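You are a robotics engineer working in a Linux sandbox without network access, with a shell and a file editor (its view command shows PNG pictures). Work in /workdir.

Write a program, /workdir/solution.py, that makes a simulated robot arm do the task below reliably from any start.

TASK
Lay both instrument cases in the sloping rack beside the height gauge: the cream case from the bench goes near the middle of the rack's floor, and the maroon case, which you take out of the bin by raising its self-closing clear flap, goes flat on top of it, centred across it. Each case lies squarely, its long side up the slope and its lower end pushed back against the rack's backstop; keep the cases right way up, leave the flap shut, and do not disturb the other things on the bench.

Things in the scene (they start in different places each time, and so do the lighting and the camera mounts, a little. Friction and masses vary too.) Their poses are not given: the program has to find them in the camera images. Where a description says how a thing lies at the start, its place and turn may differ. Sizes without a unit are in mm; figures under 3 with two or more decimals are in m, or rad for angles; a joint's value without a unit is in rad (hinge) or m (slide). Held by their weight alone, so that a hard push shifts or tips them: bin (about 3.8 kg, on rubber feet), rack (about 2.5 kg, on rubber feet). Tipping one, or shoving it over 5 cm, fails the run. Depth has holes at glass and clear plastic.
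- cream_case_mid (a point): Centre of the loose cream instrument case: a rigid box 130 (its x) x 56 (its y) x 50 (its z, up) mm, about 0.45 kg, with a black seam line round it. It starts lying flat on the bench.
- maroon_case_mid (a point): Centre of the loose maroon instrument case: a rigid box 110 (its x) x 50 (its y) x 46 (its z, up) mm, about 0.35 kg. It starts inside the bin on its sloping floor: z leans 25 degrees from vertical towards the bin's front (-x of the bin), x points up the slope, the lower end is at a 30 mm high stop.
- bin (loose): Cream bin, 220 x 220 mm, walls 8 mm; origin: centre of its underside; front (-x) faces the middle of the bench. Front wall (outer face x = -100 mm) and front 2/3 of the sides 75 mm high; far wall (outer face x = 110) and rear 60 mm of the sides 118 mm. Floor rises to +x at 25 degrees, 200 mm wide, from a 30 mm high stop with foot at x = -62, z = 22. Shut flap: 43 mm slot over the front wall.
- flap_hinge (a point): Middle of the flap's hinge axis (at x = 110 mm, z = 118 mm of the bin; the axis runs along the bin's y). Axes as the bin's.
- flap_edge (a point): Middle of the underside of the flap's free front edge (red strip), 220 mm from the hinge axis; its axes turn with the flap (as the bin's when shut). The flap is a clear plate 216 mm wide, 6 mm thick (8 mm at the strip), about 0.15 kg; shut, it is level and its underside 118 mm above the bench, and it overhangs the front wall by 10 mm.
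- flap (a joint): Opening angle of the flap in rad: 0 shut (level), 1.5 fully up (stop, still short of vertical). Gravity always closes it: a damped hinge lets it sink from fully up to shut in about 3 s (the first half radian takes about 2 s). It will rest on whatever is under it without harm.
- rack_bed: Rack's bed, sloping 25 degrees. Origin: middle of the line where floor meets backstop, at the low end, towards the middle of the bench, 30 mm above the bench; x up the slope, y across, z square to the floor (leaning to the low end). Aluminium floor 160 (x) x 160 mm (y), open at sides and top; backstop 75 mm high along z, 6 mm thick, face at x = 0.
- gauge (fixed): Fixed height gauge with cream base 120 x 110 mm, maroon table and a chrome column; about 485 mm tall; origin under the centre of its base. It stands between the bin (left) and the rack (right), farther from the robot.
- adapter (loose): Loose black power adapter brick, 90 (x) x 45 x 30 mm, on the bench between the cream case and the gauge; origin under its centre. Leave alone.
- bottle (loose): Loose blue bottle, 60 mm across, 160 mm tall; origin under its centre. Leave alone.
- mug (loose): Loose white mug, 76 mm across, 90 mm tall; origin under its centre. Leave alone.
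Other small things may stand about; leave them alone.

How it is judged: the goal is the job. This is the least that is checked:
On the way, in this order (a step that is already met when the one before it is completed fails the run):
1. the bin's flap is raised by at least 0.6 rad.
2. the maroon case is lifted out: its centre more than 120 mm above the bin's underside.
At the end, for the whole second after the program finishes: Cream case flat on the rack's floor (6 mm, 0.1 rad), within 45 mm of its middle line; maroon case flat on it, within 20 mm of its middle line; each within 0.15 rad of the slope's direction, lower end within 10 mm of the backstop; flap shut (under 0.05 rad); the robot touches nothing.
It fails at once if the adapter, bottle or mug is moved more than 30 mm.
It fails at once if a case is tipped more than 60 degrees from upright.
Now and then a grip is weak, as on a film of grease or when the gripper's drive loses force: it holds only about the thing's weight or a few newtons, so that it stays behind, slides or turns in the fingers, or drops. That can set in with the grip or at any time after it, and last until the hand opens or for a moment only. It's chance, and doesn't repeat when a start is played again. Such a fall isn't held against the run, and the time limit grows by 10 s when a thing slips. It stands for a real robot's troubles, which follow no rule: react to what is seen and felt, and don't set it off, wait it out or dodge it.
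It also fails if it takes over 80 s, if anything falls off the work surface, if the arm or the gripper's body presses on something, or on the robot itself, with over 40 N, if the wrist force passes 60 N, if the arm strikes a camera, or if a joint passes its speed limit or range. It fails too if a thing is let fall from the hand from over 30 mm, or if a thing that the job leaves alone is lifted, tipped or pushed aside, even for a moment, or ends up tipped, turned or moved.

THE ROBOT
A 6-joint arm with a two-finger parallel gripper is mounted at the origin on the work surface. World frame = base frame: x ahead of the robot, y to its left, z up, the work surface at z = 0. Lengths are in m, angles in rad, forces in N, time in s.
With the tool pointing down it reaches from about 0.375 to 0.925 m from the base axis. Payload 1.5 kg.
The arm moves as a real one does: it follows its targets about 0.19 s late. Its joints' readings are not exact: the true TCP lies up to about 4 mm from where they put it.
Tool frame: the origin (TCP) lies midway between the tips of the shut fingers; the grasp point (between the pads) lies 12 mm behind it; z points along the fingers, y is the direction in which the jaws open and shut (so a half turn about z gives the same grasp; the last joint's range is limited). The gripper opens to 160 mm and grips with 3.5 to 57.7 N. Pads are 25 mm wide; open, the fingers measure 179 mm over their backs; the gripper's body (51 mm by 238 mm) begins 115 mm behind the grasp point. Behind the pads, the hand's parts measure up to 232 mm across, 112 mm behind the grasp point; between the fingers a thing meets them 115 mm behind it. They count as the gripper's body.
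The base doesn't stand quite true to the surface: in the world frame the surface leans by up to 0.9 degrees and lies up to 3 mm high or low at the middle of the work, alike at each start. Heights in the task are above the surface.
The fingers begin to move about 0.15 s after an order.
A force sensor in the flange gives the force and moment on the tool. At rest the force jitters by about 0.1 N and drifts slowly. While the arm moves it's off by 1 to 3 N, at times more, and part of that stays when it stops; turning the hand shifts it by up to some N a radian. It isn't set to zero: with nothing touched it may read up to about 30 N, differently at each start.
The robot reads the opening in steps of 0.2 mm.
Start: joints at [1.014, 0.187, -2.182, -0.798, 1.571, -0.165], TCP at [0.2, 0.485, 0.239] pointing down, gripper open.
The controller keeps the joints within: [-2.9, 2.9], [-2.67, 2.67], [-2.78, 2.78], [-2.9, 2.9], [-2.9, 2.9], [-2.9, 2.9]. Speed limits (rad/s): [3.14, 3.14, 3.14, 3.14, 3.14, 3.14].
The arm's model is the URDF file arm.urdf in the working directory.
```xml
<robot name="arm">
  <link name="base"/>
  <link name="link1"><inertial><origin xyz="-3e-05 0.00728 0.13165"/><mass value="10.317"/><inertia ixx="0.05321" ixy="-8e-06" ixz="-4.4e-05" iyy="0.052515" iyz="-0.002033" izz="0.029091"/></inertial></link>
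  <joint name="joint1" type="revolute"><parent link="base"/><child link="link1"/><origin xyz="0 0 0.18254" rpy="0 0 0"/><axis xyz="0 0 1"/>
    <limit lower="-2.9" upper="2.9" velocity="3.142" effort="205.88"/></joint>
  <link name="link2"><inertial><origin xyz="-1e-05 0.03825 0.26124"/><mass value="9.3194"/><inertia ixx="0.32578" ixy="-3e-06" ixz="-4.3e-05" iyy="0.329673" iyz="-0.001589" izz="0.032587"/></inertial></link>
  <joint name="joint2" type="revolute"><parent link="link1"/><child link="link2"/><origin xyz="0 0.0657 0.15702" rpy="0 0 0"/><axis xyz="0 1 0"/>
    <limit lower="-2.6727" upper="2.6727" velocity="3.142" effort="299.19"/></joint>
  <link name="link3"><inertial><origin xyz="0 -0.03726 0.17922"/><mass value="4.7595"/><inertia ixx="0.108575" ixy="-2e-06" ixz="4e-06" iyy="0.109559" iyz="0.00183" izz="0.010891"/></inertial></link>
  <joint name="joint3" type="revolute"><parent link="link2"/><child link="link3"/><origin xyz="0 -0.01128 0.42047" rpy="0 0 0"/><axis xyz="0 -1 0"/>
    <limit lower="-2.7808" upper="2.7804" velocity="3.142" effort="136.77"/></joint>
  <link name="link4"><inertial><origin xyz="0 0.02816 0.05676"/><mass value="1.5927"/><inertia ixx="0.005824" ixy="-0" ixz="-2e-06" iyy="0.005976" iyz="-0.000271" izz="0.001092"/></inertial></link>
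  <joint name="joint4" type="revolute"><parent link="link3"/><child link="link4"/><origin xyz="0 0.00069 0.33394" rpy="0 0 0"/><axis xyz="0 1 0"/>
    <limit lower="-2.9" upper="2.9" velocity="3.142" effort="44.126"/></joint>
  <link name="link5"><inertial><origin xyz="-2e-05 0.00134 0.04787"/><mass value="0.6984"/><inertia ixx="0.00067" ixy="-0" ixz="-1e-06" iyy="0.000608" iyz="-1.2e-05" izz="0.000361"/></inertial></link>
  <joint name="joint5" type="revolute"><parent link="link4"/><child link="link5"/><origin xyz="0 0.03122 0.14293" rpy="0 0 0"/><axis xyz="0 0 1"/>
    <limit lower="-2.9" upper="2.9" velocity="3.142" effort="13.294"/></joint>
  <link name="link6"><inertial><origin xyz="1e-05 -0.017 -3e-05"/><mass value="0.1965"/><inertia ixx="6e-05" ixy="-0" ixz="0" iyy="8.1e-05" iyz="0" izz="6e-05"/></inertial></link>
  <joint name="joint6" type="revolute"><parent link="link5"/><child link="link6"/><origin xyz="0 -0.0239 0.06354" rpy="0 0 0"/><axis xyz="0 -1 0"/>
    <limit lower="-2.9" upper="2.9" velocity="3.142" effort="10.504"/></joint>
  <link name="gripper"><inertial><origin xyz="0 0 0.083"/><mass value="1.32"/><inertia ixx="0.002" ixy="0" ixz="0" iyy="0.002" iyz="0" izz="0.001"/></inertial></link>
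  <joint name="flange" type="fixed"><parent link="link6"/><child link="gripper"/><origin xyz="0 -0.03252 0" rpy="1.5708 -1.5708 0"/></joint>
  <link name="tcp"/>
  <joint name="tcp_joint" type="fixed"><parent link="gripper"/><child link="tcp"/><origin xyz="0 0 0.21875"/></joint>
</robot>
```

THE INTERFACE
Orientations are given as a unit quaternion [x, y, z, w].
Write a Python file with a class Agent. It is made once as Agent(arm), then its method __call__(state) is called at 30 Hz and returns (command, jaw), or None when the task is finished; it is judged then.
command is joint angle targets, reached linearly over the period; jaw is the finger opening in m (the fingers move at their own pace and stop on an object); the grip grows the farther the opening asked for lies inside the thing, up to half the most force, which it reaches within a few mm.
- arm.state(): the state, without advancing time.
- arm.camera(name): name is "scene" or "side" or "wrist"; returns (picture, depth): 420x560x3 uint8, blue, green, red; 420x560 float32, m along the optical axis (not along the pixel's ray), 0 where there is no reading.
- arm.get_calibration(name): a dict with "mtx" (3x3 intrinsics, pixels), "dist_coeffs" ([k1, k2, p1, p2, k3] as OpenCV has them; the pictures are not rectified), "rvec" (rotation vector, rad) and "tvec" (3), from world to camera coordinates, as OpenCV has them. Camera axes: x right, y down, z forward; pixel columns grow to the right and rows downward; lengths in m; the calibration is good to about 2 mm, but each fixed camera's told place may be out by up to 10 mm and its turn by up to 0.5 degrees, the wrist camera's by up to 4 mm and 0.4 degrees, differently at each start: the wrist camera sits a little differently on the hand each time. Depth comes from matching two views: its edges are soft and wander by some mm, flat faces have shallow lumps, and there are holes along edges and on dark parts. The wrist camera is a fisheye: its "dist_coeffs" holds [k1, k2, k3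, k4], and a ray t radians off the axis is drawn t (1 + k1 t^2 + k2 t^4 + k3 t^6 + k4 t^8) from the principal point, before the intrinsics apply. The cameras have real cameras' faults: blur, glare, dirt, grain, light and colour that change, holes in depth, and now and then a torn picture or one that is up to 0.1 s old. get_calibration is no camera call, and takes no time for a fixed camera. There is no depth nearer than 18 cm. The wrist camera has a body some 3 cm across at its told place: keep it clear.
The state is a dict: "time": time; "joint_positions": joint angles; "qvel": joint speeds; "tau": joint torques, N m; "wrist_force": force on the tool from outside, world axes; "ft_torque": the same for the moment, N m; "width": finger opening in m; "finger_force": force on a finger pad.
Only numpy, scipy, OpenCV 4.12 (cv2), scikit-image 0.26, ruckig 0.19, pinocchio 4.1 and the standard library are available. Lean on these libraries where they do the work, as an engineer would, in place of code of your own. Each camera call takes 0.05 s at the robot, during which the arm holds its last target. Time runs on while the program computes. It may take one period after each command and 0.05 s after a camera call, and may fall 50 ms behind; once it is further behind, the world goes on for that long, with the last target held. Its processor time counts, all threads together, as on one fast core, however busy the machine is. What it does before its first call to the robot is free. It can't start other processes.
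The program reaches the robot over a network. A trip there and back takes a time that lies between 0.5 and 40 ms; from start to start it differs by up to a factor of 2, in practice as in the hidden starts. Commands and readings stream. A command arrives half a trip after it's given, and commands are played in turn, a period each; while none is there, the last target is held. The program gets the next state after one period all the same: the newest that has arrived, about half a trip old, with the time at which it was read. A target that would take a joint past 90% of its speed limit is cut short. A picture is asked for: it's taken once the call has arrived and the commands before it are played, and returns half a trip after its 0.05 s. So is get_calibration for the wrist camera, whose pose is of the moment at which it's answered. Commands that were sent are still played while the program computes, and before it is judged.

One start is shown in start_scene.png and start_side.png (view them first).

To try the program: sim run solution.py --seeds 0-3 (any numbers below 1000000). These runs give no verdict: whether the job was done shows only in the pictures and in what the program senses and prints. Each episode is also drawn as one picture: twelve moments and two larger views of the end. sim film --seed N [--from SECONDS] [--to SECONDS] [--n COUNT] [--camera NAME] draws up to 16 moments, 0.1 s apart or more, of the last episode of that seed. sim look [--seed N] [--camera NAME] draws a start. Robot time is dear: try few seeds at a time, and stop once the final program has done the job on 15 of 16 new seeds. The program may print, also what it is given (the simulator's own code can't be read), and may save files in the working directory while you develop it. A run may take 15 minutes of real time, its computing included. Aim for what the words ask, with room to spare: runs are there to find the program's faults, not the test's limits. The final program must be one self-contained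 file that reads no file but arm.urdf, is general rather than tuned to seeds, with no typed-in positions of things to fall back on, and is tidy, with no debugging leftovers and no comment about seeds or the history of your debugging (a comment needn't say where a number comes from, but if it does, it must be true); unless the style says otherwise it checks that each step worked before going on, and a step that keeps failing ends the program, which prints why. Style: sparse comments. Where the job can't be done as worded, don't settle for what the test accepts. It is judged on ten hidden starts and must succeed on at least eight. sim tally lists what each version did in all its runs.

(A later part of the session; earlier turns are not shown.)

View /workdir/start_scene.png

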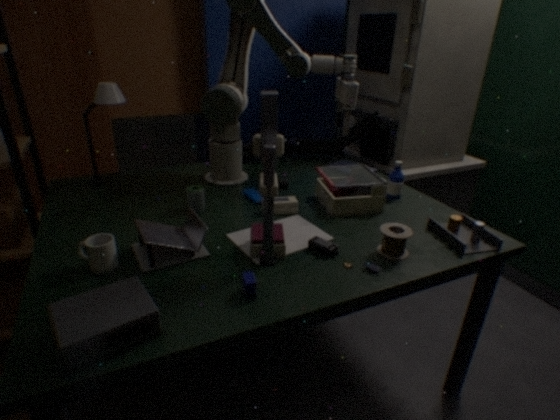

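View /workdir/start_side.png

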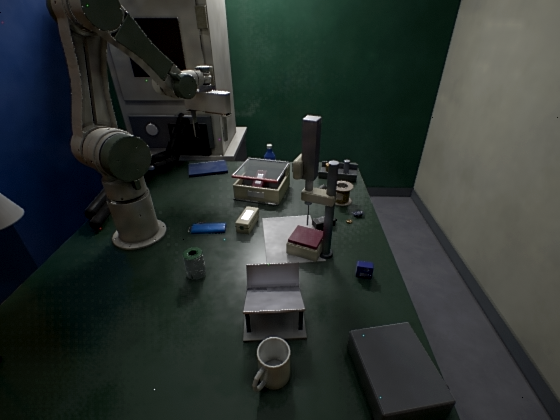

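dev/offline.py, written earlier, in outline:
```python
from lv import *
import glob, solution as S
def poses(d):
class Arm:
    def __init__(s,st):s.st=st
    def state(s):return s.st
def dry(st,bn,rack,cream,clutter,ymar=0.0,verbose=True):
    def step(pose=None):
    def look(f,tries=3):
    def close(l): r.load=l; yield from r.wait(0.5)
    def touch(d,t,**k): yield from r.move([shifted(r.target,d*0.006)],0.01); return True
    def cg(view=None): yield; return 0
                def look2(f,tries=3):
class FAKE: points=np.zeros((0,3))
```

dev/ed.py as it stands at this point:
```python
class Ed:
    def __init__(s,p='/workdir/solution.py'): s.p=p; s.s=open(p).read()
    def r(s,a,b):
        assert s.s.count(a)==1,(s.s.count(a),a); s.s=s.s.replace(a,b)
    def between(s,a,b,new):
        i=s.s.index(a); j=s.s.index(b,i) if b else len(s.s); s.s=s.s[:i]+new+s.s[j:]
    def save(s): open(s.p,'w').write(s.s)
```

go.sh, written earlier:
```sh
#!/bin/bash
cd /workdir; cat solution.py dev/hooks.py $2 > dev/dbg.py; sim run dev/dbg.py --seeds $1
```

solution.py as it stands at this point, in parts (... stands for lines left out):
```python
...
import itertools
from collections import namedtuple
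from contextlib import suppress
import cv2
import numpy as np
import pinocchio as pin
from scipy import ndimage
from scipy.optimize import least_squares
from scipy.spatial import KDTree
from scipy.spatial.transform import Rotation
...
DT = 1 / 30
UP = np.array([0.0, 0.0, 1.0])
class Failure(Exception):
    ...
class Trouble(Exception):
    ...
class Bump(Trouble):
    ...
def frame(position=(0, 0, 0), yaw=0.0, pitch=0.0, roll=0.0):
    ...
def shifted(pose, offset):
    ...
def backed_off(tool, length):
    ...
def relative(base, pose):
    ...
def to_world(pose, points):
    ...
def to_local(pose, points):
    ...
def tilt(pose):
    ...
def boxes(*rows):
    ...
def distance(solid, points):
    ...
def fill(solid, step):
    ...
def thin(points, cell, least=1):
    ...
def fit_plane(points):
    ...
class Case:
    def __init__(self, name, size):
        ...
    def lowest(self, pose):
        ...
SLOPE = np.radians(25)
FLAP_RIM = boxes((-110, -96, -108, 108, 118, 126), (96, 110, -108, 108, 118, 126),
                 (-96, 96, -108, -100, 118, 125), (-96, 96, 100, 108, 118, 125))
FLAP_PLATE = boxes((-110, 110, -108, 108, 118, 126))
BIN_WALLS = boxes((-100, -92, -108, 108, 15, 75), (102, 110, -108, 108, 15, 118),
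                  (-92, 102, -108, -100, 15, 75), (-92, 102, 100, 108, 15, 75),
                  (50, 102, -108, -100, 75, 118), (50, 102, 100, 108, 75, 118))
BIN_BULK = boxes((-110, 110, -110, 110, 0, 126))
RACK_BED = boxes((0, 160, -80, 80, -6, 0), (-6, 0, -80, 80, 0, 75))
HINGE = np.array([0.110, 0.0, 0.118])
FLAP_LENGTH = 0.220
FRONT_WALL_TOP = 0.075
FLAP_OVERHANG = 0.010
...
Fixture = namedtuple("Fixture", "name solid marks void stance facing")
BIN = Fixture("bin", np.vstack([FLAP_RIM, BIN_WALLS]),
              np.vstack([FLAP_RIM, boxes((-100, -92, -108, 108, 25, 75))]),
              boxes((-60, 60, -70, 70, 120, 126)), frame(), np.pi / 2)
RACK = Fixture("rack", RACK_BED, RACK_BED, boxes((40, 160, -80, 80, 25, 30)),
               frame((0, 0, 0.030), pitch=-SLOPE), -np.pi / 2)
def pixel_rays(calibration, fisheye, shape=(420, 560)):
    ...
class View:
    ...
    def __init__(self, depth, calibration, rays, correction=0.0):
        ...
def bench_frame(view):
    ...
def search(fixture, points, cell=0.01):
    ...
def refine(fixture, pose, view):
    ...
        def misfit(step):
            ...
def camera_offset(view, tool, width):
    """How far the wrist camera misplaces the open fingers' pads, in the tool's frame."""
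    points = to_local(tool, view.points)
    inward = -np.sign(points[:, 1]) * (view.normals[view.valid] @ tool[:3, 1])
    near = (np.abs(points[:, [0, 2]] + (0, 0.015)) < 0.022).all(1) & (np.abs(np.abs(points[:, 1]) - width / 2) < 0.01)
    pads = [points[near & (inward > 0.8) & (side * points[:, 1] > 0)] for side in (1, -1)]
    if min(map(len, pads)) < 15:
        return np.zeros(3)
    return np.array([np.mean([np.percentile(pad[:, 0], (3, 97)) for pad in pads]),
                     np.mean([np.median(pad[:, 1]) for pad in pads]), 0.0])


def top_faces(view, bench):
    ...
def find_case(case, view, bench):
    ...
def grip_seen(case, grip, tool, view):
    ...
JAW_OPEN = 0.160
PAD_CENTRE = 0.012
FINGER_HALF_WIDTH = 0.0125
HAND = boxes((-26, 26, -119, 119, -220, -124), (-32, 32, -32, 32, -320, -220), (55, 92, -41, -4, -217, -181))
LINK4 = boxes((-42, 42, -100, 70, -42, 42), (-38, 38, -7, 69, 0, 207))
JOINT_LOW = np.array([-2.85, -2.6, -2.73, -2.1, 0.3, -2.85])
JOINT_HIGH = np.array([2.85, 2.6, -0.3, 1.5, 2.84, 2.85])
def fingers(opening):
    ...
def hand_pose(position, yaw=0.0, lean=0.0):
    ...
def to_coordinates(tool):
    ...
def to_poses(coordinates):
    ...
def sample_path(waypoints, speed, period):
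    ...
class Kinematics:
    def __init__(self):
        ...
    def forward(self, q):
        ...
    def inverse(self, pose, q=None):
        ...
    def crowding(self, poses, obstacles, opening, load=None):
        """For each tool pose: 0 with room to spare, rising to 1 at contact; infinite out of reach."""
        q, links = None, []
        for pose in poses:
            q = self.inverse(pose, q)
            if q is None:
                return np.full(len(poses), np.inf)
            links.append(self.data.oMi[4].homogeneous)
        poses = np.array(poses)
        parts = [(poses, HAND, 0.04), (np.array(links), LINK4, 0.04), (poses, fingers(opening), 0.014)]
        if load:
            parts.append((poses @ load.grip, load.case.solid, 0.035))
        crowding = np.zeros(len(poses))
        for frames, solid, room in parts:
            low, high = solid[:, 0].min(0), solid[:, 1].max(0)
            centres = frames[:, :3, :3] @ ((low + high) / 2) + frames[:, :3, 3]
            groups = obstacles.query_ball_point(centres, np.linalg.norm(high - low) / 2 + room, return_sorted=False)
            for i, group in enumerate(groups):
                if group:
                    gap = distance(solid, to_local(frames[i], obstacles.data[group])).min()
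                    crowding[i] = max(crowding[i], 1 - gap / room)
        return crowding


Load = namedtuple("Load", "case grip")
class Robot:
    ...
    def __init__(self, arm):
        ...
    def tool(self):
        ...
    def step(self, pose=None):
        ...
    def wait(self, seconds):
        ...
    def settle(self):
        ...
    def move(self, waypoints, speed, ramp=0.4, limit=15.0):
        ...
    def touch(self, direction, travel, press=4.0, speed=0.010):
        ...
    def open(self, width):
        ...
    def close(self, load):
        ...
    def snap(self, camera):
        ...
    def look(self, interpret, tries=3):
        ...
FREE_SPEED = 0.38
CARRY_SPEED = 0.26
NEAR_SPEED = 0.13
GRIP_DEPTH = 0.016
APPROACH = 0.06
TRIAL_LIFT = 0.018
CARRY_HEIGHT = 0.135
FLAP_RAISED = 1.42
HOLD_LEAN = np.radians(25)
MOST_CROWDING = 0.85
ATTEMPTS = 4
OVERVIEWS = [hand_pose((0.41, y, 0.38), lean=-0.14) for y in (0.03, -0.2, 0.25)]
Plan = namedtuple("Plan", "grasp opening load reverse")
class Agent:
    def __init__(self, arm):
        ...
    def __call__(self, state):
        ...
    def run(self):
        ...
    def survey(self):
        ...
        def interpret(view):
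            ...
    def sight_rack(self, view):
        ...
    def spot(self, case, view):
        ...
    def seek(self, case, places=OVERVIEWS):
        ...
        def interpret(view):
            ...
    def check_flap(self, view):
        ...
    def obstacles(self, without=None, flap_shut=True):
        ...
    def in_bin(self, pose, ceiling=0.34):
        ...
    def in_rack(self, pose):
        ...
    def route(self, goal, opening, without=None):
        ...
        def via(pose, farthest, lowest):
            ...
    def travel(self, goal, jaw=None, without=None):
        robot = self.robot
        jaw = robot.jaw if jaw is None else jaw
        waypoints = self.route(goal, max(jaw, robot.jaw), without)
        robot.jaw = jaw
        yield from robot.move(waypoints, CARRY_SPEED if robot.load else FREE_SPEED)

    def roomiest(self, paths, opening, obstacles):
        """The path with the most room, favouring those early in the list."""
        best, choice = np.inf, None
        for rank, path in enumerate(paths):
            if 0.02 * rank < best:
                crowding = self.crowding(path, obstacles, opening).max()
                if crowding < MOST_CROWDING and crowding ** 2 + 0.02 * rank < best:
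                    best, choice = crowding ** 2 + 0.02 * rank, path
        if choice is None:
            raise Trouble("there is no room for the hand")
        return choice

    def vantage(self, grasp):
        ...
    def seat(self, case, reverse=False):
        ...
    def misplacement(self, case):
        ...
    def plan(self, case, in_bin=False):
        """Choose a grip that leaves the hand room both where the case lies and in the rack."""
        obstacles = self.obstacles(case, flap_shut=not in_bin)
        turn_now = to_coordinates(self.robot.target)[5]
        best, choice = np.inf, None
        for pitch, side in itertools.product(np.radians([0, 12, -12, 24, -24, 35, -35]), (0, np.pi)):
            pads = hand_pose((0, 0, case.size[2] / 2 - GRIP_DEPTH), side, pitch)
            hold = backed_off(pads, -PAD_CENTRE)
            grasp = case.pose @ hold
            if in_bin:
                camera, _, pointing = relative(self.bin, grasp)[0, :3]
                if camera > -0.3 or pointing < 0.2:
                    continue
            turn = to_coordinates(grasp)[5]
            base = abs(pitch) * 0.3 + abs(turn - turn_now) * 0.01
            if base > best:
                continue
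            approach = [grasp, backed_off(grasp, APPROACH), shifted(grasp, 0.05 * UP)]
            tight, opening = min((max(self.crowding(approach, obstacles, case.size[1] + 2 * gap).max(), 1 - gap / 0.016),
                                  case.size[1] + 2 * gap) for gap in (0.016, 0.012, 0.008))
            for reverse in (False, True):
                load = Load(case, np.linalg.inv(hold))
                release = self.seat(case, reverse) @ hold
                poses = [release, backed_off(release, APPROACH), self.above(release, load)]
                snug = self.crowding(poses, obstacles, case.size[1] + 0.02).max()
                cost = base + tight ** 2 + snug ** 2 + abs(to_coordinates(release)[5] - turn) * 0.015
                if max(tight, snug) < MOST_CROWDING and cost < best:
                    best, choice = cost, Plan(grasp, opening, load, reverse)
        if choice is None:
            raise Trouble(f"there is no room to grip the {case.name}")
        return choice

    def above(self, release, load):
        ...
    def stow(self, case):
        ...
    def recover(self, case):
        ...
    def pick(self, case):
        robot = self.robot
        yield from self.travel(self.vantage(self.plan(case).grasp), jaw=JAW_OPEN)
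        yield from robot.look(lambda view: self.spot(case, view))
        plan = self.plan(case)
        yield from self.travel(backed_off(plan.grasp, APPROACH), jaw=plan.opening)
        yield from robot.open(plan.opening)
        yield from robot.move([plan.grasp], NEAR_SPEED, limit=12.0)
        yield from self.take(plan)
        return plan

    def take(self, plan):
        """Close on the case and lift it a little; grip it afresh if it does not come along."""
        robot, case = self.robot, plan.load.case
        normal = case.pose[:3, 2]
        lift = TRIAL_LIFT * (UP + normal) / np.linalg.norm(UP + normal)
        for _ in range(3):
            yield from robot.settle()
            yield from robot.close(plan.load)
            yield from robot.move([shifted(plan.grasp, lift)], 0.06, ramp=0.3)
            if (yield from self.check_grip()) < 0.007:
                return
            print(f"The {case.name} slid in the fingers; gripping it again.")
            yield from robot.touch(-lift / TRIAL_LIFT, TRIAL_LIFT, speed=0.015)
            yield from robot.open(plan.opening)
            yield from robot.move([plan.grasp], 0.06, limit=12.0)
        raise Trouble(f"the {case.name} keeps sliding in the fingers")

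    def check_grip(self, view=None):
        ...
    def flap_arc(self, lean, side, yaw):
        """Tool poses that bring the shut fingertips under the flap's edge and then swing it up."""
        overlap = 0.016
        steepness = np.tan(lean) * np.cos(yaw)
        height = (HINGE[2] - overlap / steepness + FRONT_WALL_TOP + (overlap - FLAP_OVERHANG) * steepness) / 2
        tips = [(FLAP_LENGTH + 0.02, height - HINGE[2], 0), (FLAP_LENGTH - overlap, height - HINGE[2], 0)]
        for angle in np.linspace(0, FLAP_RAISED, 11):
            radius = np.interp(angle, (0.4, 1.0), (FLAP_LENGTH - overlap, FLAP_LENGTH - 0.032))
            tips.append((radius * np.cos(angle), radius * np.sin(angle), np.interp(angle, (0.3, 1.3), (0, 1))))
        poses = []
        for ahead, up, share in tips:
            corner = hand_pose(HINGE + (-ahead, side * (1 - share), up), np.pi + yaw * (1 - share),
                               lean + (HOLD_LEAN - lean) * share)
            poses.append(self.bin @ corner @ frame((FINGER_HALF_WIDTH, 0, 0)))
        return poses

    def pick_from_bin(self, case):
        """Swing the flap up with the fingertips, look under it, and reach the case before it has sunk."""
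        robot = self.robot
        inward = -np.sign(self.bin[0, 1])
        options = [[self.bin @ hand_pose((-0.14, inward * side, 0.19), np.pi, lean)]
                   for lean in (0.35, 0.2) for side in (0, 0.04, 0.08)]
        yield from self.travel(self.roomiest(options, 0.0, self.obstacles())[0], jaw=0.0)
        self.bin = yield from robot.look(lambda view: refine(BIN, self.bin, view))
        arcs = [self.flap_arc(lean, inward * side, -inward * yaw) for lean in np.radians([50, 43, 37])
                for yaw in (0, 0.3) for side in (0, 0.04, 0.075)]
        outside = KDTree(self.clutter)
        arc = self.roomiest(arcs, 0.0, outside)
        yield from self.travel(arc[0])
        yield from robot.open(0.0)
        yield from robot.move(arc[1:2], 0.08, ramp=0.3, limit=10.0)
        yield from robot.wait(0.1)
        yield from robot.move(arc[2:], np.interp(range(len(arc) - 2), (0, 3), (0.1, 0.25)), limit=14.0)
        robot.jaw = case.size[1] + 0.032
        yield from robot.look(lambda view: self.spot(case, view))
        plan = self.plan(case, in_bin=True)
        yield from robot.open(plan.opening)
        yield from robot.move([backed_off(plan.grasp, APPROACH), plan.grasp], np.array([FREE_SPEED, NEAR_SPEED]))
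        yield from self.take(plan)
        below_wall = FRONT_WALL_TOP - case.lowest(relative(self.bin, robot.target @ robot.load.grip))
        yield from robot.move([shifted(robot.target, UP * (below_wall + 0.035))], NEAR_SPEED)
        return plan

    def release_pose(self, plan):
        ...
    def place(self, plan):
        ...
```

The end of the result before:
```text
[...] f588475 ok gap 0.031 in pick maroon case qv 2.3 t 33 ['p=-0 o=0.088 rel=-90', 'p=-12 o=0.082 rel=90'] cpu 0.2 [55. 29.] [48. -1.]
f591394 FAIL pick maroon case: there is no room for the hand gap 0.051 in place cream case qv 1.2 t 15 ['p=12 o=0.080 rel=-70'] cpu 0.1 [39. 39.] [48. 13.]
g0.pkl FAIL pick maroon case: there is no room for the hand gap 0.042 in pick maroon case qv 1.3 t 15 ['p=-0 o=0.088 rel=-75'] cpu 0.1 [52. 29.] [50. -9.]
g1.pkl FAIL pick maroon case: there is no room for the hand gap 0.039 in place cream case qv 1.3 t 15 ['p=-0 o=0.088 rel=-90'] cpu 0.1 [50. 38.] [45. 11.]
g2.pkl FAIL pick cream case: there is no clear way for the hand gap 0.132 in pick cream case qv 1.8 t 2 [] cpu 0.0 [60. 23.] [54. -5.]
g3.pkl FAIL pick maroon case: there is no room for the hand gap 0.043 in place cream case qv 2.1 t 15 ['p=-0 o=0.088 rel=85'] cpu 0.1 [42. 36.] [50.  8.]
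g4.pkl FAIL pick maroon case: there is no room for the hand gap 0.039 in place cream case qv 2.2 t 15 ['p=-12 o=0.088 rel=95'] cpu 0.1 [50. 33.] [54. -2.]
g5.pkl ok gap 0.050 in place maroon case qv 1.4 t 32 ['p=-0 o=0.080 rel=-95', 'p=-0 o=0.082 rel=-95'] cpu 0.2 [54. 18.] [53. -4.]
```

```bash
cd /workdir/dev; cat > t6.py <<'E'
from offline import *
import solution as S
lo,hi=S.JOINT_LOW.copy(),S.JOINT_HIGH.copy()
S.JOINT_LOW[:]=-9;S.JOINT_HIGH[:]=9
for f,st,bn,rack,cream,tall,low in pickle.load(open('data/lay.pkl','rb')):
    if f[5:12] not in('f539425','f551603','f551960','f571916','f572231','f591394','g0.pkl','g1.pkl','g3.pkl'):continue
    A=Agent(Arm(st));A.bin=bn;K=A.robot.kinematics;print(f,show(bn))
    for lean in (50,43,37):
      for side in (0,-0.06):
        arc=A.flap_arc(np.radians(lean),side,0)
        q=K.inverse(arc[0]);j4=K.data.oMi[4].translation.copy()
        print('  ',lean,side,q if q is None else q.round(2),j4.round(2),[A.crowding(arc,KDTree(c),0).max().round(2) for c in(tall,low,ped)])
E
python3 t6.py
```

```text
data/f539425.pkl [450. 280.   0.  75.   0.   0.]
   50 0 [-0.4   1.05 -2.79 -2.11  2.43  1.36] [ 0.16 -0.01  0.29] [np.float64(0.0), np.float64(0.0), np.float64(0.9)]
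   50 -0.06 [-0.38  0.9  -2.61 -1.8   2.44  1.39] [ 0.22 -0.03  0.29] [np.float64(0.0), np.float64(0.0), np.float64(0.0)]
   43 0 [-0.33  1.02 -2.79 -2.18  2.32  1.47] [0.16 0.   0.3 ] [np.float64(0.0), np.float64(0.0), np.float64(0.82)]
   43 -0.06 [-0.32  0.87 -2.61 -1.85  2.32  1.49] [ 0.22 -0.02  0.3 ] [np.float64(0.0), np.float64(0.0), np.float64(0.0)]
   37 0 [-0.28  0.98 -2.78 -2.18  2.22  1.55] [0.16 0.01 0.3 ] [np.float64(0.0), np.float64(0.0), np.float64(0.69)]
   37 -0.06 [-0.27  0.83 -2.6  -1.86  2.22  1.56] [ 0.22 -0.    0.3 ] [np.float64(0.0), np.float64(0.0), np.float64(0.0)]
data/f551603.pkl [450. 260.   0.  75.   0.   0.]
   50 0 [-0.45  0.96 -2.78 -1.95  2.42  1.29] [ 0.16 -0.02  0.31] [np.float64(0.0), np.float64(0.0), np.float64(0.83)]
   50 -0.06 [-0.42  0.85 -2.6  -1.69  2.43  1.33] [ 0.22 -0.04  0.3 ] [np.float64(0.0), np.float64(0.0), np.float64(0.0)]
   43 0 [-0.39  0.95 -2.79 -2.05  2.31  1.4 ] [ 0.16 -0.01  0.31] [np.float64(0.0), np.float64(0.0), np.float64(0.79)]
   43 -0.06 [-0.37  0.83 -2.6  -1.76  2.32  1.42] [ 0.22 -0.03  0.3 ] [np.float64(0.0), np.float64(0.0), np.float64(0.0)]
   37 0 [-0.33  0.93 -2.78 -2.09  2.21  1.49] [0.17 0.   0.31] [np.float64(0.0), np.float64(0.0), np.float64(0.69)]
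   37 -0.06 [-0.32  0.8  -2.6  -1.79  2.22  1.5 ] [ 0.22 -0.02  0.31] [np.float64(0.0), np.float64(0.0), np.float64(0.0)]
data/f551960.pkl [460. 170.   0.  70.   0.   0.]
   50 0 [-0.67  0.76 -2.74 -1.57  2.39  1.1 ] [ 0.17 -0.06  0.33] [np.float64(0.0), np.float64(0.0), np.float64(0.68)]
   50 -0.06 [-0.62  0.73 -2.56 -1.41  2.4   1.16] [ 0.22 -0.09  0.32] [np.float64(0.0), np.float64(0.0), np.float64(0.0)]
   43 0 [-0.61  0.78 -2.77 -1.75  2.29  1.22] [ 0.17 -0.05  0.33] [np.float64(0.0), np.float64(0.0), np.float64(0.67)]
   43 -0.06 [-0.57  0.72 -2.58 -1.53  2.3   1.27] [ 0.22 -0.07  0.33] [np.float64(0.0), np.float64(0.0), np.float64(0.0)]
   37 0 [-0.55  0.79 -2.78 -1.85  2.2   1.32] [ 0.17 -0.04  0.33] [np.float64(0.0), np.float64(0.0), np.float64(0.68)]
   37 -0.06 [-0.52  0.72 -2.59 -1.61  2.21  1.35] [ 0.22 -0.06  0.33] [np.float64(0.0), np.float64(0.0), np.float64(0.0)]
data/f571916.pkl [520. 300.   0.  70.   0.   0.]
   50 0 [-0.29  1.14 -2.63 -2.27  2.44  1.67] [0.19 0.   0.25] [np.float64(0.0), np.float64(0.0), np.float64(0.0)]
   50 -0.06 [-0.29  1.01 -2.47 -1.98  2.44  1.66] [ 0.25 -0.02  0.25] [np.float64(0.71), np.float64(0.0), np.float64(0.0)]
   43 0 [-0.23  1.05 -2.63 -2.22  2.31  1.73] [0.2  0.01 0.26] [np.float64(0.0), np.float64(0.0), np.float64(0.0)]
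   43 -0.06 [-0.25  0.95 -2.47 -1.94  2.32  1.71] [ 0.26 -0.01  0.26] [np.float64(0.8), np.float64(0.0), np.float64(0.0)]
   37 0 [-0.18  0.98 -2.62 -2.16  2.21  1.78] [0.21 0.02 0.27] [np.float64(0.0), np.float64(0.0), np.float64(0.0)]
   37 -0.06 [-0.2   0.89 -2.46 -1.89  2.21  1.76] [0.26 0.   0.28] [np.float64(0.92), np.float64(0.0), np.float64(0.0)]
data/f572231.pkl [610. 210.   0.  95.   0.   0.]
   50 0 [-0.34  0.77 -1.83 -0.57  2.34  0.95] [ 0.46 -0.1   0.35] [np.float64(1.0), np.float64(0.83), np.float64(0.0)]
   50 -0.06 [-0.31  0.86 -1.64 -0.5   2.36  0.99] [ 0.51 -0.11  0.35] [np.float64(1.0), np.float64(1.0), np.float64(0.0)]
   43 0 [-0.31  0.75 -1.88 -0.72  2.25  1.05] [ 0.44 -0.09  0.35] [np.float64(1.0), np.float64(0.46), np.float64(0.0)]
   43 -0.06 [-0.28  0.84 -1.69 -0.63  2.26  1.09] [ 0.5  -0.09  0.35] [np.float64(1.0), np.float64(1.0), np.float64(0.0)]
   37 0 [-0.28  0.74 -1.92 -0.82  2.17  1.12] [ 0.44 -0.07  0.35] [np.float64(1.0), np.float64(0.38), np.float64(0.0)]
   37 -0.06 [-0.25  0.82 -1.72 -0.73  2.17  1.16] [ 0.49 -0.07  0.35] [np.float64(1.0), np.float64(0.92), np.float64(0.0)]
data/f591394.pkl [390. 390.   0.  80.   0.   0.]
   50 0 [-0.12  1.45 -2.82 -2.76  2.44  1.65] [0.12 0.04 0.25] [np.float64(0.0), np.float64(0.0), np.float64(1.0)]
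   50 -0.06 [-0.13  1.16 -2.67 -2.3   2.44  1.64] [0.18 0.03 0.25] [np.float64(0.0), np.float64(0.0), np.float64(0.2)]
   43 0 [-0.05  1.35 -2.82 -2.71  2.31  1.73] [0.13 0.05 0.26] [np.float64(0.0), np.float64(0.0), np.float64(1.0)]
   43 -0.06 [-0.07  1.07 -2.67 -2.26  2.32  1.71] [0.19 0.04 0.26] [np.float64(0.0), np.float64(0.0), np.float64(0.1)]
   37 0 [ 0.01  1.24 -2.82 -2.62  2.2   1.8 ] [0.13 0.06 0.27] [np.float64(0.0), np.float64(0.0), np.float64(1.0)]
   37 -0.06 [-0.02  1.   -2.66 -2.2   2.21  1.76] [0.19 0.05 0.28] [np.float64(0.0), np.float64(0.0), np.float64(0.0)]
data/g0.pkl [520. 290.   0.  70.   0.   0.]
   50 0 [-0.31  1.11 -2.64 -2.22  2.44  1.63] [ 0.19 -0.    0.25] [np.float64(0.0), np.float64(0.0), np.float64(0.0)]
   50 -0.06 [-0.32  0.99 -2.47 -1.93  2.44  1.62] [ 0.25 -0.02  0.25] [np.float64(0.74), np.float64(0.0), np.float64(0.0)]
   43 0 [-0.25  1.04 -2.63 -2.19  2.32  1.7 ] [0.2  0.   0.27] [np.float64(0.0), np.float64(0.0), np.float64(0.0)]
   43 -0.06 [-0.27  0.93 -2.47 -1.9   2.32  1.68] [ 0.26 -0.01  0.27] [np.float64(0.92), np.float64(0.0), np.float64(0.0)]
   37 0 [-0.2   0.97 -2.62 -2.13  2.21  1.75] [0.21 0.01 0.28] [np.float64(0.0), np.float64(0.0), np.float64(0.0)]
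   37 -0.06 [-0.22  0.88 -2.46 -1.86  2.21  1.73] [ 0.26 -0.    0.28] [np.float64(0.92), np.float64(0.0), np.float64(0.0)]
data/g1.pkl [500. 380.   0.  70.   0.   0.]
   50 0 [-0.09  1.33 -2.58 -2.63  2.4   1.96] [0.18 0.04 0.2 ] [np.float64(0.0), np.float64(0.0), np.float64(0.31)]
   50 -0.06 [-0.13  1.17 -2.46 -2.32  2.41  1.91] [0.24 0.03 0.21] [np.float64(0.0), np.float64(0.0), np.float64(0.0)]
   43 0 [-0.03  1.21 -2.6  -2.52  2.28  1.99] [0.19 0.05 0.23] [np.float64(0.0), np.float64(0.0), np.float64(0.05)]
   43 -0.06 [-0.08  1.07 -2.47 -2.22  2.29  1.94] [0.24 0.04 0.23] [np.float64(0.0), np.float64(0.0), np.float64(0.0)]
   37 0 [ 0.02  1.1  -2.6  -2.39  2.17  2.02] [0.2  0.06 0.25] [np.float64(0.0), np.float64(0.0), np.float64(0.0)]
   37 -0.06 [-0.03  0.99 -2.47 -2.11  2.18  1.96] [0.25 0.05 0.25] [np.float64(0.0), np.float64(0.0), np.float64(0.0)]
data/g3.pkl [420. 360.   0.  85.   0.   0.]
   50 0 [-0.19  0.99 -2.71 -2.01  2.44  1.41] [0.18 0.02 0.29] [np.float64(0.0), np.float64(0.0), np.float64(0.25)]
   50 -0.06 [-0.18  0.89 -2.53 -1.74  2.44  1.43] [0.24 0.01 0.28] [np.float64(0.0), np.float64(0.0), np.float64(0.0)]
   43 0 [-0.13  0.96 -2.71 -2.05  2.32  1.51] [0.18 0.03 0.29] [np.float64(0.0), np.float64(0.0), np.float64(0.13)]
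   43 -0.06 [-0.13  0.86 -2.53 -1.77  2.32  1.52] [0.24 0.02 0.29] [np.float64(0.0), np.float64(0.0), np.float64(0.0)]
   37 0 [-0.08  0.91 -2.7  -2.05  2.22  1.58] [0.19 0.04 0.3 ] [np.float64(0.0), np.float64(0.0), np.float64(0.01)]
   37 -0.06 [-0.08  0.82 -2.52 -1.78  2.22  1.58] [0.24 0.04 0.3 ] [np.float64(0.0), np.float64(0.0), np.float64(0.0)]
```

```bash
cd /workdir; python3 - <<'E'
import sys; sys.path.insert(0,'dev')
from ed import Ed
e=Ed()
e.r('''        q, links = None, []
''','''        q, links, slack = None, [], []
''')
e.r('''            links.append(self.data.oMi[4].homogeneous)
''','''            links.append(self.data.oMi[4].homogeneous)
            slack.append(min((q - JOINT_LOW).min(), (JOINT_HIGH - q).min()))
''')
e.r("        crowding = np.zeros(len(poses))\n","        crowding = np.interp(slack, (0, 0.12), (0.6, 0))\n")
e.r('''        yield from self.travel(backed_off(plan.grasp, APPROACH), jaw=plan.opening)
        yield from robot.open(plan.opening)
''','''        yield from robot.open(plan.opening)
        yield from self.travel(backed_off(plan.grasp, APPROACH))
''')
e.r('''        tips = [(FLAP_LENGTH + 0.02, height - HINGE[2], 0), (FLAP_LENGTH - overlap, height - HINGE[2], 0)]
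''','''        under = FLAP_LENGTH - overlap + 0.0095 * abs(np.sin(yaw))
        tips = [(under + 0.036, height - HINGE[2], 0), (under, height - HINGE[2], 0)]
''')
e.r("(FLAP_LENGTH - overlap, FLAP_LENGTH - 0.032))","(under, FLAP_LENGTH - 0.032))")
e.between("        inward = -np.sign","        yield from self.travel(arc[0])",'''        sides = (0, 0.04, -0.04, 0.075, -0.075)
        lookouts = [[self.bin @ hand_pose((-0.14, side, 0.19), np.pi, lean)] for lean in (0.35, 0.2) for side in sides]
        yield from self.travel(self.roomiest(lookouts, 0.0, self.obstacles())[0], jaw=0.0)
        self.bin = yield from robot.look(lambda view: refine(BIN, self.bin, view))
        slants = [(50, 0), (50, 17), (50, -17), (43, 0), (43, 17), (43, -17), (50, 34), (50, -34), (37, 0)]
        arcs = [self.flap_arc(lean, side, yaw) for lean, yaw in np.radians(slants) for side in sides]
        arc = self.roomiest(arcs, 0.0, KDTree(self.clutter), patience=0.006)
''')
e.between("    def roomiest(","        if choice is None:\n            raise Trouble(\"there is no room for the hand",'''    def roomiest(self, paths, opening, obstacles, patience=0.02):
        """The path with the most room, each later one in the list being handicapped by `patience`."""
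        best, choice = np.inf, None
        for rank, path in enumerate(paths):
            if patience * rank < best:
                crowding = self.crowding(path, obstacles, opening).max()
                if crowding < MOST_CROWDING and crowding ** 2 + patience * rank < best:
                    best, choice = crowding ** 2 + patience * rank, path
''')
e.save()
E
cd dev; OMP_NUM_THREADS=1 python3 offline.py
```

```text
f539425 ok gap 0.022 in pick cream case qv 2.0 t 31 ['p=-0 o=0.072 rel=-85', 'p=-0 o=0.082 rel=-85'] cpu 0.3 [45. 28.] [56.  1.]
f551603 ok gap 0.039 in place cream case qv 2.3 t 34 ['p=-12 o=0.088 rel=110', 'p=-12 o=0.082 rel=110'] cpu 0.2 [45. 26.] [47.  2.]
f551960 ok gap 0.034 in pick cream case qv 2.4 t 32 ['p=12 o=0.088 rel=-95', 'p=35 o=0.066 rel=-95'] cpu 0.3 [46. 17.] [48. -8.]
f555185 ok gap 0.043 in pick cream case qv 1.7 t 31 ['p=12 o=0.088 rel=-70', 'p=12 o=0.082 rel=-70'] cpu 0.2 [57. 25.] [49.  2.]
f556511 ok gap 0.045 in pick cream case qv 2.3 t 33 ['p=-12 o=0.088 rel=110', 'p=-0 o=0.082 rel=-70'] cpu 0.2 [45. 29.] [ 54. -12.]
f557120 ok gap 0.034 in place maroon case qv 2.3 t 33 ['p=12 o=0.072 rel=-80', 'p=-12 o=0.082 rel=100'] cpu 0.3 [50. 23.] [45.  2.]
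f565569 FAIL pick maroon case: there is no room for the hand gap 0.014 in pick cream case qv 1.1 t 15 ['p=12 o=0.072 rel=-70'] cpu 0.2 [68. 15.] [48. -2.]
f567553 ok gap 0.047 in place maroon case qv 2.0 t 32 ['p=-0 o=0.088 rel=95', 'p=-0 o=0.082 rel=-85'] cpu 0.2 [49. 20.] [46. -4.]
f570607 ok gap 0.037 in place maroon case qv 1.9 t 32 ['p=-0 o=0.088 rel=90', 'p=-0 o=0.082 rel=-90'] cpu 0.2 [51. 17.] [49. -9.]
f571380 ok gap 0.038 in pick maroon case qv 1.4 t 32 ['p=-0 o=0.088 rel=-90', 'p=-0 o=0.082 rel=-90'] cpu 0.2 [56. 22.] [ 42. -13.]
f571916 ok gap 0.032 in place maroon case qv 1.7 t 33 ['p=-0 o=0.088 rel=-95', 'p=-0 o=0.082 rel=-95'] cpu 0.2 [52. 30.] [45. -1.]
f572147 ok gap 0.022 in pick cream case qv 2.1 t 32 ['p=-0 o=0.088 rel=100', 'p=-0 o=0.082 rel=-80'] cpu 0.2 [56. 31.] [45.  3.]
f572231 FAIL pick maroon case: there is no room for the hand gap 0.011 in pick maroon case qv 2.3 t 16 ['p=-12 o=0.088 rel=105'] cpu 0.2 [61. 21.] [ 44. -10.]
f573140 ok gap 0.032 in place cream case qv 1.8 t 32 ['p=-12 o=0.080 rel=-90', 'p=-0 o=0.082 rel=-90'] cpu 0.2 [43. 29.] [53. -6.]
f576068 ok gap 0.033 in pick maroon case qv 2.4 t 34 ['p=-0 o=0.088 rel=-85', 'p=12 o=0.082 rel=-85'] cpu 0.3 [64. 22.] [44.  2.]
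f579907 ok gap 0.033 in place cream case qv 1.7 t 34 ['p=12 o=0.088 rel=-80', 'p=12 o=0.082 rel=-80'] cpu 0.3 [58. 22.] [54. -0.]
f580597 ok gap 0.031 in place maroon case qv 1.6 t 31 ['p=12 o=0.088 rel=-70', 'p=12 o=0.082 rel=-70'] cpu 0.2 [54. 32.] [50.  6.]
f580860 ok gap 0.024 in pick maroon case qv 2.1 t 34 ['p=-0 o=0.088 rel=105', 'p=12 o=0.082 rel=-75'] cpu 0.3 [49. 27.] [48. -2.]
f588475 ok gap 0.031 in pick maroon case qv 2.1 t 33 ['p=-0 o=0.088 rel=-90', 'p=-12 o=0.082 rel=90'] cpu 0.2 [55. 29.] [48. -1.]
f591394 ok gap 0.051 in place cream case qv 2.1 t 34 ['p=12 o=0.080 rel=-70', 'p=-12 o=0.082 rel=110'] cpu 0.2 [39. 39.] [48. 13.]
g0.pkl ok gap 0.030 in place maroon case qv 1.6 t 32 ['p=-0 o=0.088 rel=-75', 'p=-0 o=0.082 rel=-75'] cpu 0.2 [52. 29.] [50. -9.]
g1.pkl ok gap 0.039 in place cream case qv 1.5 t 34 ['p=-0 o=0.088 rel=-90', 'p=-0 o=0.082 rel=-90'] cpu 0.2 [50. 38.] [45. 11.]
g2.pkl ok gap 0.028 in place maroon case qv 2.0 t 33 ['p=-12 o=0.088 rel=95', 'p=-0 o=0.082 rel=-85'] cpu 0.2 [60. 23.] [54. -5.]
g3.pkl ok gap 0.032 in place maroon case qv 2.1 t 33 ['p=-0 o=0.088 rel=85', 'p=-0 o=0.082 rel=-95'] cpu 0.2 [42. 36.] [50.  8.]
g4.pkl ok gap 0.039 in place cream case qv 2.2 t 32 ['p=-12 o=0.088 rel=95', 'p=-0 o=0.082 rel=-85'] cpu 0.2 [50. 33.] [54. -2.]
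g5.pkl ok gap 0.050 in place maroon case qv 1.4 t 32 ['p=-0 o=0.080 rel=-95', 'p=-0 o=0.082 rel=-95'] cpu 0.2 [54. 18.] [53. -4.]
```

```bash
cd /workdir/dev; cat > t6.py <<'E'
from offline import *
for f,st,bn,rack,cream,tall,low in pickle.load(open('data/lay.pkl','rb')):
    if f[5:12] not in('f572231',):continue
    A=Agent(Arm(st));A.bin=bn;K=A.robot.kinematics;print(f,show(bn))
    for lean in (50,43,37):
     for yaw in (0,-17,-34,-50,-70):
      for side in (0.04,0.075,0.095):
        arc=A.flap_arc(np.radians(lean),side,np.radians(yaw))
        print('  ',lean,yaw,side,A.crowding(arc,KDTree(tall),0)[:6].round(2),A.crowding(arc,KDTree(low),0).max().round(2))
E
python3 t6.py; rm ../data/r*; ./go.sh 22-22; ./go.sh 11-11;  cat ../data/r*.txt
```

```text
data/f572231.pkl [610. 210.   0.  95.   0.   0.]
   50 0 0.04 [1. 1. 1. 1. 1. 1.] 0.81
   50 0 0.075 [1.   0.84 1.   1.   1.   1.  ] 0.42
   50 0 0.095 [1.   0.84 1.   1.   0.76 0.79] 0.0
   50 -17 0.04 [1. 1. 1. 1. 1. 1.] 0.3
   50 -17 0.075 [1.   0.8  1.   1.   0.97 0.79] 0.0
   50 -17 0.095 [0.8  0.8  0.87 0.85 0.6  0.45] 0.0
   50 -34 0.04 [0.84 0.69 0.99 0.96 0.83 0.63] 0.36
   50 -34 0.075 [inf inf inf inf inf inf] inf
   50 -34 0.095 [inf inf inf inf inf inf] inf
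   50 -50 0.04 [inf inf inf inf inf inf] inf
   50 -50 0.075 [inf inf inf inf inf inf] inf
   50 -50 0.095 [inf inf inf inf inf inf] inf
   50 -70 0.04 [inf inf inf inf inf inf] inf
   50 -70 0.075 [inf inf inf inf inf inf] inf
   50 -70 0.095 [inf inf inf inf inf inf] inf
   43 0 0.04 [1. 1. 1. 1. 1. 1.] 0.36
   43 0 0.075 [1.   0.88 1.   1.   0.99 0.72] 0.05
   43 0 0.095 [1.   0.88 1.   0.82 0.59 0.49] 0.0
   43 -17 0.04 [1.   1.   1.   1.   1.   0.84] 0.29
   43 -17 0.075 [1.   0.72 1.   0.86 0.51 0.79] 0.0
   43 -17 0.095 [1.   0.77 0.87 0.67 0.3  0.41] 0.0
   43 -34 0.04 [1.   0.99 0.99 0.96 0.43 0.51] 0.0
   43 -34 0.075 [0.34 0.47 0.27 0.24 0.28 0.63] 0.47
   43 -34 0.095 [inf inf inf inf inf inf] inf
   43 -50 0.04 [inf inf inf inf inf inf] inf
   43 -50 0.075 [inf inf inf inf inf inf] inf
   43 -50 0.095 [inf inf inf inf inf inf] inf
   43 -70 0.04 [inf inf inf inf inf inf] inf
   43 -70 0.075 [inf inf inf inf inf inf] inf
   43 -70 0.095 [inf inf inf inf inf inf] inf
   37 0 0.04 [1.   1.   1.   1.   0.98 0.82] 0.0
   37 0 0.075 [1.   0.88 0.99 0.98 0.77 0.57] 0.0
   37 0 0.095 [1.   0.88 0.82 0.49 0.38 0.27] 0.0
   37 -17 0.04 [1.   1.   1.   0.91 0.88 0.43] 0.18
   37 -17 0.075 [1.   0.73 0.72 0.48 0.48 0.57] 0.0
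   37 -17 0.095 [1.   0.78 0.68 0.29 0.13 0.32] 0.0
   37 -34 0.04 [1.   0.99 0.99 0.53 0.39 0.49] 0.0
   37 -34 0.075 [0.71 0.27 0.27 0.23 0.27 0.65] 0.11
   37 -34 0.095 [0.24 0.43 0.   0.   0.   0.36] 0.43
   37 -50 0.04 [inf inf inf inf inf inf] inf
   37 -50 0.075 [inf inf inf inf inf inf] inf
   37 -50 0.095 [inf inf inf inf inf inf] inf
   37 -70 0.04 [inf inf inf inf inf inf] inf
   37 -70 0.075 [inf inf inf inf inf inf] inf
   37 -70 0.095 [inf inf inf inf inf inf] inf
seed 22: ran (43.23 s, 0.92 s of it while the program computed)
  peaks (forces smoothed over 0.04 s; joint_speed as a share of its limit): {'wrist_N': 14.36, 'joint_speed': 0.56}
  printed:
    17.5 Trying again: the cream case is not to be seen.
    41.7 Both cases are in the rack and the flap is shut.
       cream case [  61.3    3.    25.2 -179.3    0.2    0.7]
       maroon case [56.  -0.4 73.3 -0.3  0.2 -0.1]
       log 565569
seed 22 drawn, picture: /workdir/pics/film_33_22.png
1 run
seed 11: ran (62.74 s, 2.1 s of it while the program computed)
  peaks (forces smoothed over 0.04 s; joint_speed as a share of its limit): {'wrist_N': 9.15, 'joint_speed': 0.54}
  printed:
    18.6 Trying again: the cream case is not to be seen.
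    27.9 Trying again: there is no room to grip the maroon case.
    37.9 Trying again: there is no room to grip the maroon case.
    47.8 Trying again: there is no room to grip the maroon case.
    57.6 Trying again: there is no room to grip the maroon case.
    61.1 Stopped: the maroon case is still not in place: it is not in the rack.
       cream case [61.1 -5.4 25.2  0.   0.1  0.3]
       log 551960
seed 11 drawn, picture: /workdir/pics/film_34_11.png
1 run
  0.0 route cpu=0.00 [410.  30. 380.]
  0.0-  2.6 survey bin [455.2 184.1   1.2  69.5   0.1  -1. ] rack [ 617.8 -208.9   38.1  -91.4  -25.6    0.7] cream [481.2 -63.9  29.2 129.8   1.1   0.2] n=2721 cam [-2.7151  0.8526  0.    ]
  2.6 plan cpu=0.03 [479.6 -62.   26.4 -50.3  10.9 179.7] open 0.080 grip [  1.9  -0.   -3.2 180.  -12.  180. ] rev True
  2.6 roomiest cpu=0.00 [4]
  2.6 route cpu=0.00 [433. -78. 134.]
  4.5 spot cpu=0.02 cream case [482.9 -62.5  28.9 128.6   0.9  -0.2] in rack [-133.  -137.8   55.4 -137.6  -19.   -16.6] in bin [-221.3 -112.9   25.3   59.1    0.     0.2]
  4.5 plan cpu=0.04 [ 481.4  -60.5   26.1  -51.4   11.1 -179.8] open 0.080 grip [  1.9  -0.   -3.2 180.  -12.  180. ] rev True
  5.3 route cpu=0.02 [420. -78. 134.] [420. -70.  85.] [488. -70.  85.]
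  7.3-  7.8 close 0.0559 28.8
  8.4-  8.7 check_grip 0.0005 [  1.9  -0.   -3.2 180.  -12.  180. ]
  2.6-  8.7 pick 
  8.7 route cpu=0.02 [420. -60.  83.] [ 420. -269.  190.] [ 616. -269.  190.]
 11.7 sight_rack cpu=0.02 [ 615.4 -205.9   36.7  -91.6  -25.4    0.9]
 11.7- 11.7 check_grip 0.0003 [  1.9  -0.   -3.2 180.  -12.  180. ]
 13.3- 14.8 touch True [ 613.8 -250.3   89.2]
 14.8- 16.1 touch True [ 613.8 -252.9   83.8]
 17.4 roomiest cpu=0.00 [0]
 17.4 route cpu=0.00 [ 613. -239.  190.] [ 613. -227.  191.] [ 613. -227.  191.]
 18.6 >>> Trying again: the cream case is not to be seen.
 19.4 route cpu=0.01 [ 470. -227.  211.] [410.  30. 380.] [410.  30. 380.]
 21.4 sight_rack cpu=0.02 [ 618.6 -211.1   38.9  -91.4  -25.7    0.7]
 21.4 spot cpu=0.03 cream case [ 611.4 -253.9   87.8  -91.7  -25.6    1.2] in rack [59.9 -5.9 25.5 -0.3  0.1  0.4] in bin [-355.6 -301.3   80.7 -160.8  -25.2    0.2]
 18.6- 21.4 recover 
 21.4 roomiest cpu=0.00 [2]
 21.4 route cpu=0.00 [441.  41. 192.]
 23.5 roomiest cpu=0.00 [4]
 23.5 route cpu=0.01 [441.  41. 192.] [476.  28. 135.] [476.  28.  87.]
 27.9 spot cpu=0.02 maroon case [440.9 167.9  68.   68.6 -25.1   0.2] in rack [-324.9 -184.4  190.9  151.3  -48.4   14.1] in bin [-19.5   7.2  65.9  -1.2 -25.1   1.1]
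 27.9 >>> Trying again: there is no room to grip the maroon case.
 28.8 route cpu=0.00 [402.  54. 321.] [410.  30. 380.] [410.  30. 380.]
 31.2 sight_rack cpu=0.02 [ 617.7 -209.4   38.5  -90.7  -25.7    0.5]
 31.2 spot cpu=0.03 cream case [ 612.1 -254.3   88.    87.9   25.5   -1.2] in rack [ 61.9  -4.8  25.2 178.7  -0.2  -0.2] in bin [-354.5 -301.8   81.    18.9   25.2   -0.3]
 31.4 sight_rack cpu=0.02 [ 618.6 -210.3   39.2  -91.5  -25.5    0.8]
 31.4 spot cpu=0.03 cream case [ 611.3 -254.2   88.    87.6   25.4   -1.5] in rack [ 60.7  -5.8  25.3 179.2  -0.1  -0.4] in bin [-354.7 -301.    81.1   18.6   25.1   -0.6]
 27.9- 31.4 recover 
 31.4 roomiest cpu=0.00 [2]
 31.4 route cpu=0.00 [441.  39. 193.]
 33.5 roomiest cpu=0.00 [4]
 33.5 route cpu=0.01 [441.  39. 193.] [477.  28. 135.] [477.  28.  87.]
 37.9 spot cpu=0.02 maroon case [441.3 168.1  68.2  68.7 -25.1  -0. ] in rack [-325.  -184.5  189.4  151.7  -48.2   13.7] in bin [-19.3   8.5  66.3  -1.1 -25.2   0.9]
 37.9 >>> Trying again: there is no room to grip the maroon case.
 38.8 route cpu=0.00 [404.  54. 321.] [410.  30. 380.] [410.  30. 380.]
 41.2 sight_rack cpu=0.02 [ 619.  -210.2   38.8  -91.8  -25.7    0.8]
 41.2 spot cpu=0.03 cream case [ 611.1 -254.1   88.1  -92.   -25.4    1.2] in rack [61.2 -6.1 25.4 -0.1  0.3  0.3] in bin [-354.8 -299.3   80.9 -161.   -25.     0.4]
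 41.4 sight_rack cpu=0.02 [ 618.3 -210.9   39.1  -91.4  -25.7    0.7]
 41.4 spot cpu=0.03 cream case [ 610.9 -254.1   88.    87.4   25.7   -1. ] in rack [ 60.2  -6.   25.4 179.    0.1   0.1] in bin [-354.9 -299.1   80.8   18.3   25.3   -0.2]
 37.9- 41.4 recover 
 41.4 roomiest cpu=0.00 [2]
 41.4 route cpu=0.00 [443.  39. 193.]
 43.5 roomiest cpu=0.00 [4]
 43.5 route cpu=0.01 [443.  39. 193.] [477.  28.  87.] [477.  28.  87.]
 47.8 spot cpu=0.02 maroon case [440.9 167.9  68.   68.5 -25.    0.1] in rack [-324.7 -184.8  190.3  151.4  -48.3   13.9] in bin [-19.6   8.4  66.1  -1.2 -25.1   1. ]
 47.8 >>> Trying again: there is no room to grip the maroon case.
 48.6 route cpu=0.00 [403.  54. 321.] [410.  30. 380.] [410.  30. 380.]
 51.1 sight_rack cpu=0.02 [ 618.3 -211.3   39.1  -91.5  -25.8    0.6]
 51.1 spot cpu=0.03 cream case [ 611.1 -254.2   88.   -91.7  -25.6    1. ] in rack [60.  -5.8 25.3 -0.2  0.3  0.2] in bin [-354.6 -299.9   80.9 -160.7  -25.2    0.1]
 51.3 sight_rack cpu=0.02 [ 618.2 -210.9   39.   -91.9  -25.7    0.8]
 51.3 spot cpu=0.03 cream case [ 611.3 -254.2   88.    87.3   25.4   -0.9] in rack [ 60.4  -5.1  25.3 179.3  -0.3   0.2] in bin [-354.5 -300.1   80.9   18.3   25.1   -0. ]
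 47.8- 51.3 recover 
 51.3 roomiest cpu=0.00 [2]
 51.3 route cpu=0.01 [442.  39. 193.]
 53.4 roomiest cpu=0.00 [4]
 53.4 route cpu=0.00 [442.  39. 193.] [478.  27.  87.] [478.  27.  87.]
 57.6 spot cpu=0.02 maroon case [441.2 168.   68.2  69.2 -25.   -0.4] in rack [-323.3 -186.7  190.6  152.7  -48.5   13. ] in bin [-19.4   8.9  66.1  -0.6 -25.    0.6]
 57.6 >>> Trying again: there is no room to grip the maroon case.
 58.5 route cpu=0.00 [404.  53. 321.] [410.  30. 380.] [410.  30. 380.]
 60.9 sight_rack cpu=0.02 [ 617.5 -211.4   39.6  -90.8  -25.7    0.5]
 60.9 spot cpu=0.03 cream case [ 611.5 -254.1   88.2  -91.3  -25.5    0.4] in rack [59.6 -5.3 25.4 -0.5  0.2 -0.3] in bin [-354.5 -299.5   81.5 -160.3  -25.2   -0.5]
 61.1 sight_rack cpu=0.02 [ 617.9 -210.4   39.   -91.   -25.6    0.5]
 61.1 spot cpu=0.04 cream case [ 611.6 -254.5   88.1  -91.   -25.5    0.7] in rack [61.1 -5.4 25.2  0.   0.1  0.3] in bin [-354.7 -299.6   81.4 -160.   -25.2   -0.2]
 57.6- 61.1 recover 
 61.1 >>> Stopped: the maroon case is still not in place: it is not in the rack.
  0.0 route cpu=0.00 [410.  30. 380.]
  0.0-  2.6 survey bin [560.6 172.1   3.4  85.5   0.2  -1.1] rack [ 441.8 -272.2   34.7  -74.3  -25.6    1.6] cream [ 477.2  -15.    27.9 -170.9    1.     1. ] n=2571 cam [-0.6101  0.0157  0.    ]
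  2.6 plan cpu=0.02 [474.7 -15.4  25.1   8.9  11.  179. ] open 0.072 grip [  1.9  -0.   -3.2 180.  -12.  180. ] rev True
  2.6 roomiest cpu=0.00 [4]
  2.6 route cpu=0.01 [435. -10. 133.]
  4.3 spot cpu=0.02 cream case [ 475.4  -16.5   27.8 -171.1    1.     0.7] in rack [-216.9  104.1   93.2  -96.5   -3.7  -24.6] in bin [-194.7   69.8   25.1  103.4   -0.     0.3]
  4.3 plan cpu=0.02 [473.  -16.9  25.    8.8  11.  179.3] open 0.072 grip [  1.9  -0.   -3.2 180.  -12.  180. ] rev True
  5.1 route cpu=0.00 [484. -14.  84.]
  6.9-  7.3 close 0.0559 28.8
  8.0-  8.2 check_grip 0.0004 [  1.9  -0.   -3.2 180.  -12.  180. ]
  2.6-  8.2 pick 
  8.2 route cpu=0.01 [473. -17. 159.] [ 457. -330.  187.] [ 457. -330.  187.]
 10.8 sight_rack cpu=0.02 [ 440.6 -273.1   34.7  -73.   -26.1    0.8]
 10.8- 10.8 check_grip 0.0005 [  1.9  -0.   -3.2 180.  -12.  180. ]
 12.4- 13.9 touch True [ 452.9 -315.    87.6]
 13.9- 15.1 touch True [ 453.6 -317.    83.4]
 16.4 roomiest cpu=0.00 [0]
 16.4 route cpu=0.00 [ 444. -292.  190.]
 17.5 >>> Trying again: the cream case is not to be seen.
 18.2 route cpu=0.00 [410.  30. 380.]
 19.9 sight_rack cpu=0.02 [ 443.  -273.7   35.8  -74.6  -25.6    1.7]
 19.9 spot cpu=0.03 cream case [ 457.  -315.9   85.   106.2   25.8   -0.7] in rack [  61.3    3.    25.2 -179.3    0.2    0.7] in bin [-494.8   63.8   81.5   21.1   25.2    0.4]
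 17.5- 19.9 recover 
 19.9 roomiest cpu=0.00 [0]
 19.9 route cpu=0.00 [546.  33. 194.]
 21.8 roomiest cpu=0.00 [1]
 21.8 route cpu=0.00 [505.  36.  87.]
 26.0 spot cpu=0.02 maroon case [550.8 150.8  69.6 -94.1  24.6   1. ] in rack [-328.9  222.2  188.3  -28.8   47.4  -13.8] in bin [-19.5   4.   66.8 179.7  25.2  -0.3]
 26.0 plan cpu=0.01 [ 551.2  155.    66.3  -93.9   36.6 -178.9] open 0.082 grip [  1.5  -0.   -5.2   0.   12.  180. ] rev False
 28.1- 28.5 close 0.0499 28.8
 29.2- 29.4 check_grip 0.0014 [  1.5  -0.   -5.2   0.   12.  180. ]
 19.9- 30.5 pick_from_bin 
 30.5 route cpu=0.01 [542.  32. 155.] [ 452. -304.  178.] [ 452. -304.  178.]
 33.2 sight_rack cpu=0.02 [ 440.5 -272.5   34.6  -73.2  -26.     0.8]
 33.2- 33.2 check_grip 0.0013 [  1.5  -0.   -5.2   0.   12.  180. ]
 34.5- 36.3 touch True [ 445.8 -283.1  123.3]
 36.3- 37.8 touch True [ 446.8 -285.9  117.3]
 39.0 roomiest cpu=0.00 [0]
 39.0 route cpu=0.00 [ 438. -261.  224.]
 39.9 sight_rack cpu=0.02 [ 444.9 -271.5   35.1  -73.2  -26.     0.9]
 39.9 spot cpu=0.03 maroon case [ 448.7 -289.3  125.6  -73.5  -25.8    0.9] in rack [56.  -0.4 73.3 -0.3  0.2 -0.1] in bin [-466.7   71.1  119.8 -158.7  -24.9   -0. ]
 30.5- 39.9 place 
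 39.9 route cpu=0.00 [410.  30. 380.]
 41.7 >>> Both cases are in the rack and the flap is shut.
```

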